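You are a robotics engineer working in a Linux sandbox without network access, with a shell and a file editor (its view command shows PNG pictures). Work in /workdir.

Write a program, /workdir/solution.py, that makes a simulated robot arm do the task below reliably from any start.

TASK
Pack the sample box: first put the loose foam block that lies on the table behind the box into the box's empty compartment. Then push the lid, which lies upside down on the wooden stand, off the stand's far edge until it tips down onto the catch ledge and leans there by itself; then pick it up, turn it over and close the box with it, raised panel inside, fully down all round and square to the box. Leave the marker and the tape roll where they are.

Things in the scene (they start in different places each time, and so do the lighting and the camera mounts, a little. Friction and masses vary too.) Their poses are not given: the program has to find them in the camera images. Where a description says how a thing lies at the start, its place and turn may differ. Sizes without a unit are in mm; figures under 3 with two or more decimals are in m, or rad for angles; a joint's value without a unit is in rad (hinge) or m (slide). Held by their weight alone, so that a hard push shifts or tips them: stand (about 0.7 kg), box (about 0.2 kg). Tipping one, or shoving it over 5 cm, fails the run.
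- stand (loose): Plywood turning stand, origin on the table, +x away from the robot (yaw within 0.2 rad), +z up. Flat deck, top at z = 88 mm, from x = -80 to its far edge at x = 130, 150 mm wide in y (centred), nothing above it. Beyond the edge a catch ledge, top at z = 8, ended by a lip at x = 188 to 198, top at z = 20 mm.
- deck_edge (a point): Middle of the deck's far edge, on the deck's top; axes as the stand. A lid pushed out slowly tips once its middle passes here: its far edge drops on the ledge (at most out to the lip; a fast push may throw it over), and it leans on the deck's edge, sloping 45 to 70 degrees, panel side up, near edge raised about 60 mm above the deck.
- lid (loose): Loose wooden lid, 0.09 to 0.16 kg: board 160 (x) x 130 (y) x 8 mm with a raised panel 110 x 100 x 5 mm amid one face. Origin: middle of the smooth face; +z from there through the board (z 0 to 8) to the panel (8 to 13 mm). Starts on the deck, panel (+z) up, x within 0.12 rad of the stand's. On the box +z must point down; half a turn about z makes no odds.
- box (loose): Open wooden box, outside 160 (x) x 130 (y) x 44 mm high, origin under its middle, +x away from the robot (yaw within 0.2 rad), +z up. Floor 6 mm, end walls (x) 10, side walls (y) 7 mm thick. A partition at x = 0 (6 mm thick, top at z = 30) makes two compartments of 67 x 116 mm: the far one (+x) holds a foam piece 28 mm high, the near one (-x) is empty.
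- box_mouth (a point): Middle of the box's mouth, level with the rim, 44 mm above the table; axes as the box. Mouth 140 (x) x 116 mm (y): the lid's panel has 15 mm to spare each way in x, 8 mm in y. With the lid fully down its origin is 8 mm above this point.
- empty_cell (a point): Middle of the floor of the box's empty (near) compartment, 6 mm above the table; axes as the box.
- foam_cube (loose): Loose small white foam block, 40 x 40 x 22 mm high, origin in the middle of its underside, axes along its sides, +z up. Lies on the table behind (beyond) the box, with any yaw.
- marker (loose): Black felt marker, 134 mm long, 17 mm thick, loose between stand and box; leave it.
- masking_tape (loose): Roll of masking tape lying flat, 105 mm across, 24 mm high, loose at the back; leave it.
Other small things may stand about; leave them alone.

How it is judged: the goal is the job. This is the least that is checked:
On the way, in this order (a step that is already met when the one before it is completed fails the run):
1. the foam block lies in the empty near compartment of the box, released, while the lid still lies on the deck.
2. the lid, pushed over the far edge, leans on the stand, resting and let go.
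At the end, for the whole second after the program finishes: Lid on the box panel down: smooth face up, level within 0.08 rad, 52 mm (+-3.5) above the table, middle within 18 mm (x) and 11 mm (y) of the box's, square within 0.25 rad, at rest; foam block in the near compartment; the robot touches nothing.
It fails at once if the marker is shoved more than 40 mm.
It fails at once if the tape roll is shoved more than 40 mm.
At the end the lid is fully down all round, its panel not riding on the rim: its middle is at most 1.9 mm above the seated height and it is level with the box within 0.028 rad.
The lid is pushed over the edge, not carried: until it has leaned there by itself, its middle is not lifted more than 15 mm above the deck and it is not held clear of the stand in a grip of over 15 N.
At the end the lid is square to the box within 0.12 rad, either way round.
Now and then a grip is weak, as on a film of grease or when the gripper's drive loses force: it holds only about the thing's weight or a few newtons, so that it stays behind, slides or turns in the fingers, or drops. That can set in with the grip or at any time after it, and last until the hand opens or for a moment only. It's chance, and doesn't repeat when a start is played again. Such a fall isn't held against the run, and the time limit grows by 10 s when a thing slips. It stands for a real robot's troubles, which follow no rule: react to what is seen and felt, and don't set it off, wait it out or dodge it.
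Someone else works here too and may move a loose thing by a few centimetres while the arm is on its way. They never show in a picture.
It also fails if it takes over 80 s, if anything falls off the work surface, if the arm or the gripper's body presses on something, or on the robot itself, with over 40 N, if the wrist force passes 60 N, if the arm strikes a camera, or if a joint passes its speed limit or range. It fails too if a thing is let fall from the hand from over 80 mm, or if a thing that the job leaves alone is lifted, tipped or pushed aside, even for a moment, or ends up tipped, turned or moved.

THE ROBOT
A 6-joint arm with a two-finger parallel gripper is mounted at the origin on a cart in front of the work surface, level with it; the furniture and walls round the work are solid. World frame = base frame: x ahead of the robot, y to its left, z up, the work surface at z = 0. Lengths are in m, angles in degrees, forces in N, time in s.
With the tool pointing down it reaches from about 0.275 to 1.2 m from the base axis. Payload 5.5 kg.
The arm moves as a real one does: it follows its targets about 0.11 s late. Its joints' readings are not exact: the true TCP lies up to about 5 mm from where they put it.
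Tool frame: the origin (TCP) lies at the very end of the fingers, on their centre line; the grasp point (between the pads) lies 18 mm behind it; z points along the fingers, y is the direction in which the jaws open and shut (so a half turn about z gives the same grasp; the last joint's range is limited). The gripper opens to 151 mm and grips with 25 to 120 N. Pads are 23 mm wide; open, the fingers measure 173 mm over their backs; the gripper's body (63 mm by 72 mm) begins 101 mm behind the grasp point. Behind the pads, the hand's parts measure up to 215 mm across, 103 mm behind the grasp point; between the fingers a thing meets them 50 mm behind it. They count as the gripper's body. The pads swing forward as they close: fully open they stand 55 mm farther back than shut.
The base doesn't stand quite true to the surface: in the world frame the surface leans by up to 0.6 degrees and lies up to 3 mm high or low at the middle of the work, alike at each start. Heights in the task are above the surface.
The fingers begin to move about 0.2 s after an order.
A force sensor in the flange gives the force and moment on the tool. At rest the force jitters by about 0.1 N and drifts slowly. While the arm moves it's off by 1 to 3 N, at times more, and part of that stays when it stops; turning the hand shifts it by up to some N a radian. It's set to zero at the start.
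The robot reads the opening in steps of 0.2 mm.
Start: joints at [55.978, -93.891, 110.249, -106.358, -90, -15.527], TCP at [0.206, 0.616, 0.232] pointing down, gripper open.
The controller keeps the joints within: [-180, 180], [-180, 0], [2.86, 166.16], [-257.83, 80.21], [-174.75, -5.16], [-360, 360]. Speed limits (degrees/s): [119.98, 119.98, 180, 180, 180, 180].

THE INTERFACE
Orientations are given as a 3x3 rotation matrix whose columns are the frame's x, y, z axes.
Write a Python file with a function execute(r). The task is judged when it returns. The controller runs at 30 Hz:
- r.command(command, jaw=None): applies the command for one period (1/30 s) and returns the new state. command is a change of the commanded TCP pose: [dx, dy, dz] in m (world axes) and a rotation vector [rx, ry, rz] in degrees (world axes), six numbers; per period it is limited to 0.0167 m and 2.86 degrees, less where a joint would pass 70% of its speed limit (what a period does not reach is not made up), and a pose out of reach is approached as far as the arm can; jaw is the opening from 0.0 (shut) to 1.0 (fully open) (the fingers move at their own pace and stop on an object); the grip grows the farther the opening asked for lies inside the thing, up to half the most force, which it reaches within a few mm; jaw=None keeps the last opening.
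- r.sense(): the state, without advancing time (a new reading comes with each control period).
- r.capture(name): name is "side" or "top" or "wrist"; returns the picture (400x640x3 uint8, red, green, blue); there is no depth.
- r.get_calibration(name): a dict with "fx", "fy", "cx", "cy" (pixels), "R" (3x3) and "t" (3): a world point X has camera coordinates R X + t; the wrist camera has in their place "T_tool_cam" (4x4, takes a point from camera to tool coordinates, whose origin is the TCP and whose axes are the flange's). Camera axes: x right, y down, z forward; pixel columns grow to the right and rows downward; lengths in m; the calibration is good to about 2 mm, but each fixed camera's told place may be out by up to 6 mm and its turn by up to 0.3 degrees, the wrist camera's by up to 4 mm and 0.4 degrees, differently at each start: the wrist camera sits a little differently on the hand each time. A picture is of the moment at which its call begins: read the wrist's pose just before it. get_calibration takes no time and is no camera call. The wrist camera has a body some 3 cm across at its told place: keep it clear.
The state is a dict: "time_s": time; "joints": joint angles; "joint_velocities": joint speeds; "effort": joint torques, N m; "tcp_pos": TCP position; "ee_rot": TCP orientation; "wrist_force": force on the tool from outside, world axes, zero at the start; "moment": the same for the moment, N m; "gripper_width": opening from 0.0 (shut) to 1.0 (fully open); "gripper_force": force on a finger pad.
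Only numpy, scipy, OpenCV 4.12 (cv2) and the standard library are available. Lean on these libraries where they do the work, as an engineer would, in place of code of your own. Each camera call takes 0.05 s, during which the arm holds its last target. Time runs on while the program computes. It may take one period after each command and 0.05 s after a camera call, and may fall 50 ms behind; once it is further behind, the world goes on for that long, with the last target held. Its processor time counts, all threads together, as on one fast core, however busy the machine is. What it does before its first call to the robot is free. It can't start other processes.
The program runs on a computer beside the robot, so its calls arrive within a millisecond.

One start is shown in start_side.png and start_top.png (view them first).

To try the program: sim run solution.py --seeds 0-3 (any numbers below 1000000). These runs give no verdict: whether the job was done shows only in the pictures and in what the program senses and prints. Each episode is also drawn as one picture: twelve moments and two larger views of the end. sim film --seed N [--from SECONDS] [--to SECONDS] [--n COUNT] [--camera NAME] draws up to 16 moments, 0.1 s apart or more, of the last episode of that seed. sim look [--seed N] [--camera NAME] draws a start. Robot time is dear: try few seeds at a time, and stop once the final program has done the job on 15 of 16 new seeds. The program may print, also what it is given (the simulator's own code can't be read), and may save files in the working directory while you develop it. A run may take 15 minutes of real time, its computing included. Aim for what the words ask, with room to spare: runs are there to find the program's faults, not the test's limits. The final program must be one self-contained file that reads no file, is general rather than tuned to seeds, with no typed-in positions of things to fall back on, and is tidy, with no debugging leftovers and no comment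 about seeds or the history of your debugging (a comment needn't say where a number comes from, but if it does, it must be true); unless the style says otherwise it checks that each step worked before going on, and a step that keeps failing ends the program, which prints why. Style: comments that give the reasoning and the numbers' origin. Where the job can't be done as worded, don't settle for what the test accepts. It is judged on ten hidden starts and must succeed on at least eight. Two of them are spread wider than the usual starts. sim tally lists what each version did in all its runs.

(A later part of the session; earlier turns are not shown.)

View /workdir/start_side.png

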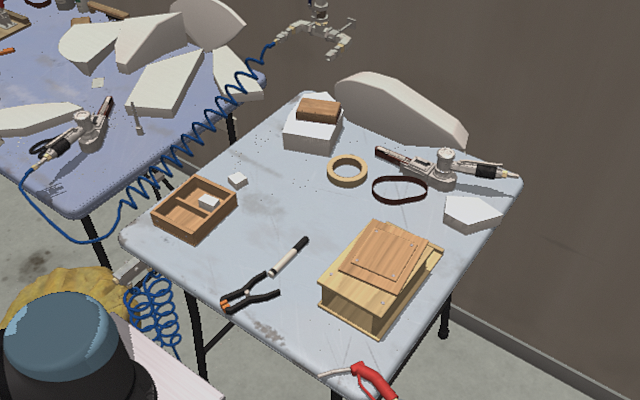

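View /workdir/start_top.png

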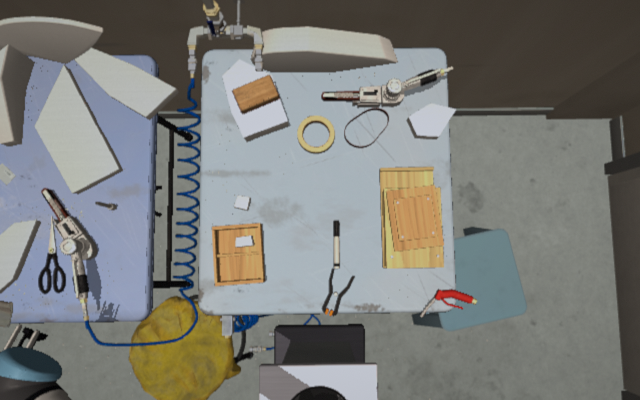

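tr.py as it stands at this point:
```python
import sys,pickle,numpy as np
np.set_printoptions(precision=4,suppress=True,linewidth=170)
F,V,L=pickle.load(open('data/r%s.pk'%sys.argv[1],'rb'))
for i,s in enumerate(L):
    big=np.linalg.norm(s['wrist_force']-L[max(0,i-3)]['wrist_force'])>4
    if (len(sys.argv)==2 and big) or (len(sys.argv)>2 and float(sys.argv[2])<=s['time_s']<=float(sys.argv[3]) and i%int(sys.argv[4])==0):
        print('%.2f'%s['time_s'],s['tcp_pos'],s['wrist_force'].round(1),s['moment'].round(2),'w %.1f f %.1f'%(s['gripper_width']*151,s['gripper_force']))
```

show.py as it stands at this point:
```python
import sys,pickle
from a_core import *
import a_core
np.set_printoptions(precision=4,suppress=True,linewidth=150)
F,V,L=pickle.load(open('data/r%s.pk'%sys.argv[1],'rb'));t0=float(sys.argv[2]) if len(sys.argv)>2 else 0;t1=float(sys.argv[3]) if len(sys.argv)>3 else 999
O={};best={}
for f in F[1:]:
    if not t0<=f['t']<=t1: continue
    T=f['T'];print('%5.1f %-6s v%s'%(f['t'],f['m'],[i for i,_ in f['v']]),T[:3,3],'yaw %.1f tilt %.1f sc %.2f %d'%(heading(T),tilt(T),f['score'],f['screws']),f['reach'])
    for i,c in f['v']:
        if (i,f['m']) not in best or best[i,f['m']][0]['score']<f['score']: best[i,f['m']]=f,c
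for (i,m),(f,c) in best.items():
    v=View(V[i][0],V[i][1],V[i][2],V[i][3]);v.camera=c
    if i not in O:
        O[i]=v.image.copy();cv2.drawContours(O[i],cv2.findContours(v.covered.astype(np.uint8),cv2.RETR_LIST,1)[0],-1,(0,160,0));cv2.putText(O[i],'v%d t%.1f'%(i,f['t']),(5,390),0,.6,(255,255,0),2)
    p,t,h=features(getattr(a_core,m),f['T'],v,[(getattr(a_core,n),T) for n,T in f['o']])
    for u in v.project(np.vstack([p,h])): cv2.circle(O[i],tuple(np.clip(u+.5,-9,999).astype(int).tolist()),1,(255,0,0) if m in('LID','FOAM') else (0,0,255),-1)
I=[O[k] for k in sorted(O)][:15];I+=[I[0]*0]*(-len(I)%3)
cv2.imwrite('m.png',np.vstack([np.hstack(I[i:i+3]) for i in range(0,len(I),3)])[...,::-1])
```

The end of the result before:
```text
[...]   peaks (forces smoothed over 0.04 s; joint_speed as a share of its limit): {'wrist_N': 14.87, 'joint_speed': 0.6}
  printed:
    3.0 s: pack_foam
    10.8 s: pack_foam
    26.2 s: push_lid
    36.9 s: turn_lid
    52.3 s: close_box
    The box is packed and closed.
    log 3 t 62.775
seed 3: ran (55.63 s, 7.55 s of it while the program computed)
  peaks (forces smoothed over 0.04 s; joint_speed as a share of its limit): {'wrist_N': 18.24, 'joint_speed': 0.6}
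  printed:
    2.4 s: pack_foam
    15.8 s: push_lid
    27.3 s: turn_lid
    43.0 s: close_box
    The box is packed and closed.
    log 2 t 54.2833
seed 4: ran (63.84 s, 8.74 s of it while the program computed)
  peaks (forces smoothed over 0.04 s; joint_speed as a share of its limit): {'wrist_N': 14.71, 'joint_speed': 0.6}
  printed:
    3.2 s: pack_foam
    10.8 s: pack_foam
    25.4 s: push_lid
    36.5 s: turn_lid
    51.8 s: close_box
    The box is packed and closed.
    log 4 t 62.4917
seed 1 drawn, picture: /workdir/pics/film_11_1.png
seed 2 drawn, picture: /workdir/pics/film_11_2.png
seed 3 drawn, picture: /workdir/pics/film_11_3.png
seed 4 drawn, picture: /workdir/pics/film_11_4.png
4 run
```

```bash
cd /workdir; python3 tr.py 3 5 9 3; echo; python3 tr.py 4 6.5 9 3; python3 show.py 3 0 12; cp m.png m2.png; python3 show.py 4 0 70;  python3 show.py 4 0 25 >/dev/null
```

View /workdir/m.png

```text
5.03 [ 0.6883 -0.1707  0.0619] [-3.3  3.   0.1] [-0.03 -0.    0.01] w 60.0 f 0.0
5.13 [ 0.6884 -0.1707  0.0564] [-3.1  2.3  0.4] [-0.03 -0.01  0.02] w 60.0 f 0.0
5.23 [ 0.6884 -0.1706  0.0487] [-2.7  3.  -0.1] [-0.04 -0.01  0.02] w 60.0 f 0.0
5.33 [ 0.6885 -0.1706  0.0407] [-2.9  2.9 -0.3] [-0.04 -0.    0.02] w 60.0 f 0.0
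5.43 [ 0.6885 -0.1705  0.0327] [-3.1  3.2  0.5] [-0.05 -0.    0.02] w 60.0 f 0.0
5.53 [ 0.6886 -0.1705  0.0247] [-3.6  3.   0.3] [-0.04 -0.01  0.02] w 60.0 f 0.0
5.63 [ 0.6886 -0.1705  0.0168] [-3.   2.9  0.2] [-0.04 -0.01  0.03] w 60.0 f 0.0
5.73 [ 0.6885 -0.1705  0.0098] [-2.4  2.2 -0.2] [-0.04 -0.03  0.01] w 60.0 f 0.0
5.83 [ 0.6884 -0.1704  0.0056] [-2.8  2.9 -0.1] [-0.04 -0.01  0.02] w 60.0 f 0.0
5.93 [ 0.6884 -0.1704  0.0044] [-3.1  2.7  0. ] [-0.06 -0.    0.01] w 60.0 f 0.0
6.03 [ 0.6885 -0.1705  0.0043] [-3.   3.1  0.4] [-0.05 -0.01  0.02] w 60.0 f 0.0
6.13 [ 0.6886 -0.1705  0.0041] [-2.9  2.9  0.4] [-0.04 -0.    0.03] w 60.0 f 0.0
6.23 [ 0.6886 -0.1705  0.0033] [-2.6  2.7  0.3] [-0.04 -0.02  0.02] w 60.0 f 0.0
6.33 [ 0.6886 -0.1705  0.0024] [-2.5  2.6  0. ] [-0.04 -0.02  0.01] w 60.0 f 0.0
6.43 [ 0.6886 -0.1705  0.0014] [-2.7  2.7  0.2] [-0.05 -0.01  0.  ] w 60.0 f 0.0
6.53 [ 0.6885 -0.1705  0.0006] [-2.6  2.5  0.1] [-0.04 -0.01  0.03] w 60.0 f 0.0
6.63 [ 0.6885 -0.1705  0.0004] [-3.1  2.7  0.1] [-0.05 -0.01  0.01] w 60.0 f 0.0
6.73 [ 0.6886 -0.1705  0.0004] [-3.   2.6  0.1] [-0.06 -0.02  0.02] w 60.0 f 0.0
6.83 [ 0.6886 -0.1705  0.0007] [-2.9  2.7  0.3] [-0.04 -0.    0.02] w 60.0 f 0.0
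6.93 [ 0.6886 -0.1705  0.0011] [-2.8  2.7  0.3] [-0.03 -0.02  0.  ] w 58.4 f 0.0
7.03 [ 0.6886 -0.1705  0.0016] [-3.   2.9  0.1] [-0.04 -0.02  0.01] w 56.0 f 0.0
7.13 [ 0.6886 -0.1705  0.002 ] [-2.9  2.7  0.1] [-0.04 -0.01  0.02] w 53.3 f 0.0
7.23 [ 0.6886 -0.1705  0.0025] [-3.1  2.6  0.2] [-0.05 -0.02  0.02] w 50.9 f 0.0
7.33 [ 0.6886 -0.1705  0.0028] [-3.1  2.9 -0.2] [-0.05 -0.03  0.02] w 48.5 f 0.0
7.43 [ 0.6886 -0.1705  0.0032] [-3.   2.8  0.1] [-0.05 -0.02  0.02] w 46.0 f 0.0
7.53 [ 0.6886 -0.1705  0.0036] [-2.9  2.7  0.1] [-0.03 -0.01  0.03] w 43.4 f 0.0
7.63 [ 0.6886 -0.1705  0.0039] [-3.   2.8 -0.3] [-0.04 -0.03  0.02] w 40.9 f 0.0
7.73 [ 0.6886 -0.1705  0.0042] [-2.9  2.7 -0.4] [-0.05 -0.04  0.02] w 38.5 f 1.4
7.83 [ 0.6886 -0.1705  0.0045] [-2.8  2.7 -0.2] [-0.03 -0.03  0.02] w 36.5 f 24.5
7.93 [ 0.6887 -0.1706  0.0049] [-2.7  2.4  0.8] [-0.15 -0.09  0.01] w 35.0 f 52.9
8.03 [ 0.6889 -0.1706  0.0051] [-2.   3.6  2.5] [ 0.21 -0.35  0.02] w 34.3 f 60.1
8.13 [ 0.6887 -0.1706  0.005 ] [-2.7  2.7  0.4] [-0.09 -0.12  0.02] w 37.6 f 6.5
8.23 [ 0.6886 -0.1705  0.0049] [-2.9  2.8  0.1] [-0.09 -0.04  0.03] w 38.5 f 0.4
8.33 [ 0.6886 -0.1705  0.0048] [-3.   2.6 -0.2] [-0.06 -0.03  0.02] w 38.5 f 0.4
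8.43 [ 0.6886 -0.1705  0.0048] [-3.   2.8  0.1] [-0.05  0.    0.02] w 47.6 f 0.0
8.53 [ 0.6885 -0.1705  0.0049] [-2.8  2.9 -0.4] [-0.06 -0.03  0.03] w 50.9 f 0.0
8.63 [ 0.6881 -0.1703  0.0086] [-2.4  2.3 -2.9] [-0.04 -0.02  0.02] w 50.9 f 0.0
8.73 [ 0.688  -0.1702  0.0233] [-1.4  2.4 -2.8] [-0.04 -0.    0.02] w 50.9 f 0.0
8.83 [ 0.6888 -0.1706  0.0428] [-3.4  2.1  2.1] [-0.04 -0.02  0.01] w 50.9 f 0.0
8.93 [ 0.6892 -0.1708  0.0532] [-2.7  3.   1.2] [-0.06 -0.05  0.02] w 50.9 f 0.0

6.56 [ 0.6639 -0.2394  0.0012] [8.1 2.6 0.4] [ 0.06 -0.22 -0.09] w 60.0 f 0.0
6.66 [ 0.6639 -0.2394  0.0006] [8.  2.3 0.2] [ 0.06 -0.24 -0.08] w 60.0 f 0.0
6.76 [ 0.6639 -0.2394  0.0005] [8.3 2.4 0.1] [ 0.04 -0.24 -0.08] w 60.0 f 0.0
6.86 [ 0.6639 -0.2394  0.0006] [8.2 2.2 0.2] [ 0.04 -0.24 -0.09] w 60.0 f 0.0
6.96 [ 0.6639 -0.2394  0.001 ] [8.4 2.1 0.4] [ 0.05 -0.24 -0.08] w 60.0 f 0.0
7.06 [ 0.6639 -0.2394  0.0015] [8.3 2.2 0.3] [ 0.04 -0.25 -0.09] w 57.5 f 0.0
7.16 [ 0.6639 -0.2394  0.0019] [8.4 2.3 0.1] [ 0.04 -0.24 -0.08] w 55.1 f 0.0
7.26 [ 0.6639 -0.2394  0.0023] [8.4 2.5 0.3] [ 0.05 -0.25 -0.08] w 52.7 f 0.0
7.36 [ 0.6639 -0.2394  0.0027] [ 8.5  2.5 -0. ] [ 0.05 -0.25 -0.08] w 50.0 f 0.0
7.46 [ 0.6639 -0.2394  0.0031] [ 8.3  2.7 -0.1] [ 0.05 -0.24 -0.1 ] w 47.6 f 0.0
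7.56 [ 0.6639 -0.2394  0.0035] [ 8.3  2.6 -0.2] [ 0.05 -0.23 -0.07] w 45.1 f 0.0
7.66 [ 0.6639 -0.2394  0.0038] [ 8.3  2.7 -0.1] [ 0.05 -0.24 -0.08] w 42.5 f 0.0
7.76 [ 0.6639 -0.2394  0.0041] [ 8.5  2.5 -0.6] [ 0.06 -0.21 -0.09] w 40.1 f 0.0
7.86 [ 0.6639 -0.2394  0.0045] [ 8.6  2.6 -0.4] [ 0.04 -0.25 -0.1 ] w 37.8 f 7.6
7.96 [ 0.664  -0.2395  0.0048] [ 8.3  3.  -0.2] [ 0.07 -0.27 -0.07] w 36.1 f 33.6
8.06 [ 0.6641 -0.2395  0.0051] [10.3  4.   3.9] [ 0.5  -0.88 -0.08] w 34.3 f 60.6
8.16 [ 0.6642 -0.2395  0.0052] [8.8 2.7 0.3] [ 0.1  -0.38 -0.08] w 37.0 f 15.5
8.26 [ 0.664  -0.2394  0.005 ] [ 8.6  3.  -0.2] [ 0.04 -0.28 -0.07] w 38.3 f 0.6
8.36 [ 0.6639 -0.2394  0.005 ] [ 8.4  3.  -0.2] [ 0.04 -0.27 -0.09] w 38.3 f 0.5
8.46 [ 0.6639 -0.2394  0.005 ] [ 8.4  2.7 -0.1] [ 0.04 -0.28 -0.08] w 38.3 f 0.5
8.56 [ 0.6639 -0.2394  0.005 ] [ 8.4  2.8 -0.2] [ 0.06 -0.24 -0.08] w 50.7 f 0.0
8.66 [ 0.6638 -0.2393  0.0054] [ 8.6  2.4 -1.2] [ 0.04 -0.27 -0.09] w 50.9 f 0.0
8.76 [ 0.6633 -0.2391  0.0123] [ 8.4  3.1 -3.2] [ 0.05 -0.21 -0.08] w 50.9 f 0.0
8.86 [ 0.6636 -0.2392  0.0302] [ 7.8  2.7 -0.3] [ 0.06 -0.23 -0.09] w 50.9 f 0.0
8.96 [ 0.6643 -0.2396  0.0479] [9.4 2.9 2.3] [ 0.05 -0.26 -0.09] w 50.9 f 0.0
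  3.0 BOX    v[2] [ 0.544  -0.1395  0.0015] yaw -10.4 tilt 0.1 sc 0.78 0 0.06
  3.1 BOX    v[3] [ 0.5484 -0.1265  0.0021] yaw -10.3 tilt 0.1 sc 0.78 0 0.02
  3.2 FOAM   v[2, 3] [ 0.6881 -0.1706  0.0025] yaw 32.8 tilt 0.1 sc 0.73 0 (0.09, 0.13)
  4.4 FOAM   v[4] [ 0.6886 -0.1705  0.0022] yaw 33.5 tilt 0.0 sc 0.57 0 0.004
  4.5 FOAM   v[4] [ 0.6886 -0.1705  0.0022] yaw 33.5 tilt 0.0 sc 0.57 0 0.06
 10.8 BOX    v[5] [ 0.5438 -0.1396  0.0021] yaw -10.6 tilt 0.1 sc 0.80 0 0.06
 10.8 FOAM   v[5] [ 0.4982 -0.1113  0.0079] yaw -9.6 tilt 0.1 sc 0.02 0 (0.015, 0.04)
 11.0 FOAM   v[5, 6] [ 0.6874 -0.1718  0.0029] yaw -57.4 tilt 0.1 sc 0.72 0 (0.19, 0.15)
  3.2 BOX    v[2] [ 0.5112 -0.25    0.0012] yaw -7.5 tilt 0.1 sc 0.74 0 0.06
  3.2 BOX    v[3] [ 0.5063 -0.2457  0.0015] yaw -7.5 tilt 0.1 sc 0.75 0 0.02
  3.4 FOAM   v[2, 3] [ 0.6637 -0.2407  0.0016] yaw -57.7 tilt 0.1 sc 0.73 0 (0.09, 0.13)
  4.6 FOAM   v[4] [ 0.6639 -0.2394  0.0024] yaw -53.7 tilt 0.1 sc 0.56 0 0.004
  4.7 FOAM   v[4] [ 0.6639 -0.2394  0.0024] yaw -53.7 tilt 0.1 sc 0.56 0 0.06
 10.8 BOX    v[5] [ 0.511  -0.2502  0.0011] yaw -7.5 tilt 0.1 sc 0.78 0 0.06
 10.9 FOAM   v[5] [ 0.466  -0.1991  0.0071] yaw -7.6 tilt 0.1 sc -0.07 0 (0.015, 0.04)
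 11.1 FOAM   v[5, 6] [ 0.6623 -0.242   0.0017] yaw 34.7 tilt 0.1 sc 0.73 0 (0.19, 0.15)
 12.7 FOAM   v[5, 6] [ 0.5319 -0.1997  0.0217] yaw 87.4 tilt 59.9 sc 0.55 0 (0.09, 0.05)
 13.9 FOAM   v[7] [ 0.663  -0.241   0.0024] yaw 37.9 tilt 0.1 sc 0.56 0 0.004
 14.0 FOAM   v[7] [ 0.6628 -0.2407  0.0024] yaw 38.1 tilt 0.1 sc 0.56 0 0.06
 19.2 BOX    v[8, 9] [ 0.5108 -0.2489  0.0008] yaw -7.5 tilt 0.2 sc 0.77 0 0.004
 19.6 BOX    v[8, 9] [ 0.5108 -0.2489  0.0008] yaw -7.5 tilt 0.2 sc 0.77 0 0.06
 19.7 FOAM   v[10] [ 0.4747 -0.2476  0.0675] yaw -7.9 tilt 0.1 sc 0.51 0 0.002
 23.9 BOX    v[11] [ 0.5111 -0.2501  0.0011] yaw -7.5 tilt 0.3 sc 0.77 0 0.06
 24.0 FOAM   v[11] [ 0.4755 -0.2468  0.0069] yaw -7.0 tilt 0.3 sc 0.63 0 (0.015, 0.04)
 25.7 STAND  v[13] [0.4965 0.0957 0.0024] yaw -9.5 tilt 0.3 sc 0.82 0 0.06999999999999999
 25.8 LID    v[13] [0.5528 0.0934 0.0915] yaw -10.6 tilt 0.3 sc 0.81 0 (0.08, 0.05)
 25.8 STAND  v[13] [0.4968 0.0958 0.0018] yaw -9.6 tilt 0.5 sc 0.89 0 0.004
 25.9 STAND  v[13] [0.4968 0.0958 0.0018] yaw -9.6 tilt 0.5 sc 0.89 0 0.06
 27.0 LID    v[14] [0.5522 0.0944 0.0903] yaw -10.6 tilt 0.4 sc 0.83 0 0.004
 27.3 LID    v[14] [0.5523 0.0944 0.0903] yaw -10.6 tilt 0.4 sc 0.83 0 0.06
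 27.4 STAND  v[15] [ 0.4961  0.0973 -0.0011] yaw -9.6 tilt 0.7 sc 0.79 0 0.004
 27.6 STAND  v[15] [ 0.4961  0.0973 -0.0011] yaw -9.6 tilt 0.7 sc 0.79 0 0.06
 36.6 STAND  v[16, 17] [0.4944 0.0974 0.0003] yaw -9.9 tilt 0.7 sc 0.80 0 0.004
 38.2 STAND  v[16, 17] [0.4944 0.0974 0.0003] yaw -9.9 tilt 0.7 sc 0.80 0 0.06
 38.3 LID    v[16] [0.6317 0.0825 0.0784] yaw -9.4 tilt 61.1 sc 0.74 0 (0.002, 0.04)
 39.1 STAND  v[18, 19] [0.498  0.0968 0.0002] yaw -9.9 tilt 0.8 sc 0.85 0 0.004
 40.5 STAND  v[18, 19] [0.498  0.0968 0.0002] yaw -9.9 tilt 0.8 sc 0.85 0 0.06
 40.6 LID    v[18] [0.6317 0.0826 0.0779] yaw -8.5 tilt 61.4 sc 0.73 0 (0.002, 0.04)
 46.3 LID    v[20] [ 0.0232 -0.0487 -0.001 ] yaw 125.5 tilt 90.3 sc 0.71 0 0.002
 46.5 LID    v[20] [ 0.024  -0.0508 -0.0011] yaw 146.0 tilt 90.3 sc 0.73 0 0.02
 47.8 LID    v[21] [ 0.0242 -0.0507 -0.0012] yaw 136.8 tilt 90.4 sc 0.68 0 0.002
 48.0 LID    v[21] [ 0.024  -0.0511 -0.0012] yaw 136.6 tilt 90.5 sc 0.69 0 0.02
 51.9 LID    v[22] [0.5339 0.0878 0.1023] yaw -64.1 tilt 179.3 sc 0.70 0 0.004
 52.0 LID    v[22] [0.5339 0.0878 0.1023] yaw -64.1 tilt 179.3 sc 0.70 0 0.06
 52.8 LID    v[23] [0.5336 0.0881 0.1012] yaw -64.1 tilt 179.3 sc 0.70 0 0.004
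 53.2 LID    v[23] [0.5336 0.0881 0.1012] yaw -64.1 tilt 179.3 sc 0.70 0 0.06
 58.2 LID    v[24] [ 0.0009 -0.0076 -0.0001] yaw -91.5 tilt 90.0 sc 0.74 0 0.002
 58.4 LID    v[24] [ 0.0008 -0.009  -0.0002] yaw -103.4 tilt 90.0 sc 0.75 0 0.02
 58.5 BOX    v[25] [ 0.5117 -0.2495  0.0011] yaw -7.3 tilt 0.3 sc 0.65 0 0.004
 58.5 BOX    v[25] [ 0.5117 -0.2495  0.0011] yaw -7.4 tilt 0.3 sc 0.65 0 0.06
 62.2 LID    v[26] [ 0.5099 -0.2503  0.0549] yaw -7.5 tilt 178.9 sc 0.72 0 0.004
 62.4 LID    v[26] [ 0.5099 -0.2503  0.0549] yaw -7.5 tilt 178.9 sc 0.72 0 0.06
 62.4 BOX    v[26, 27] [ 0.5112 -0.2496  0.0016] yaw -7.3 tilt 0.3 sc 0.74 0 0.004
 62.5 BOX    v[26, 27] [ 0.5112 -0.2496  0.0016] yaw -7.3 tilt 0.3 sc 0.74 0 0.06
```

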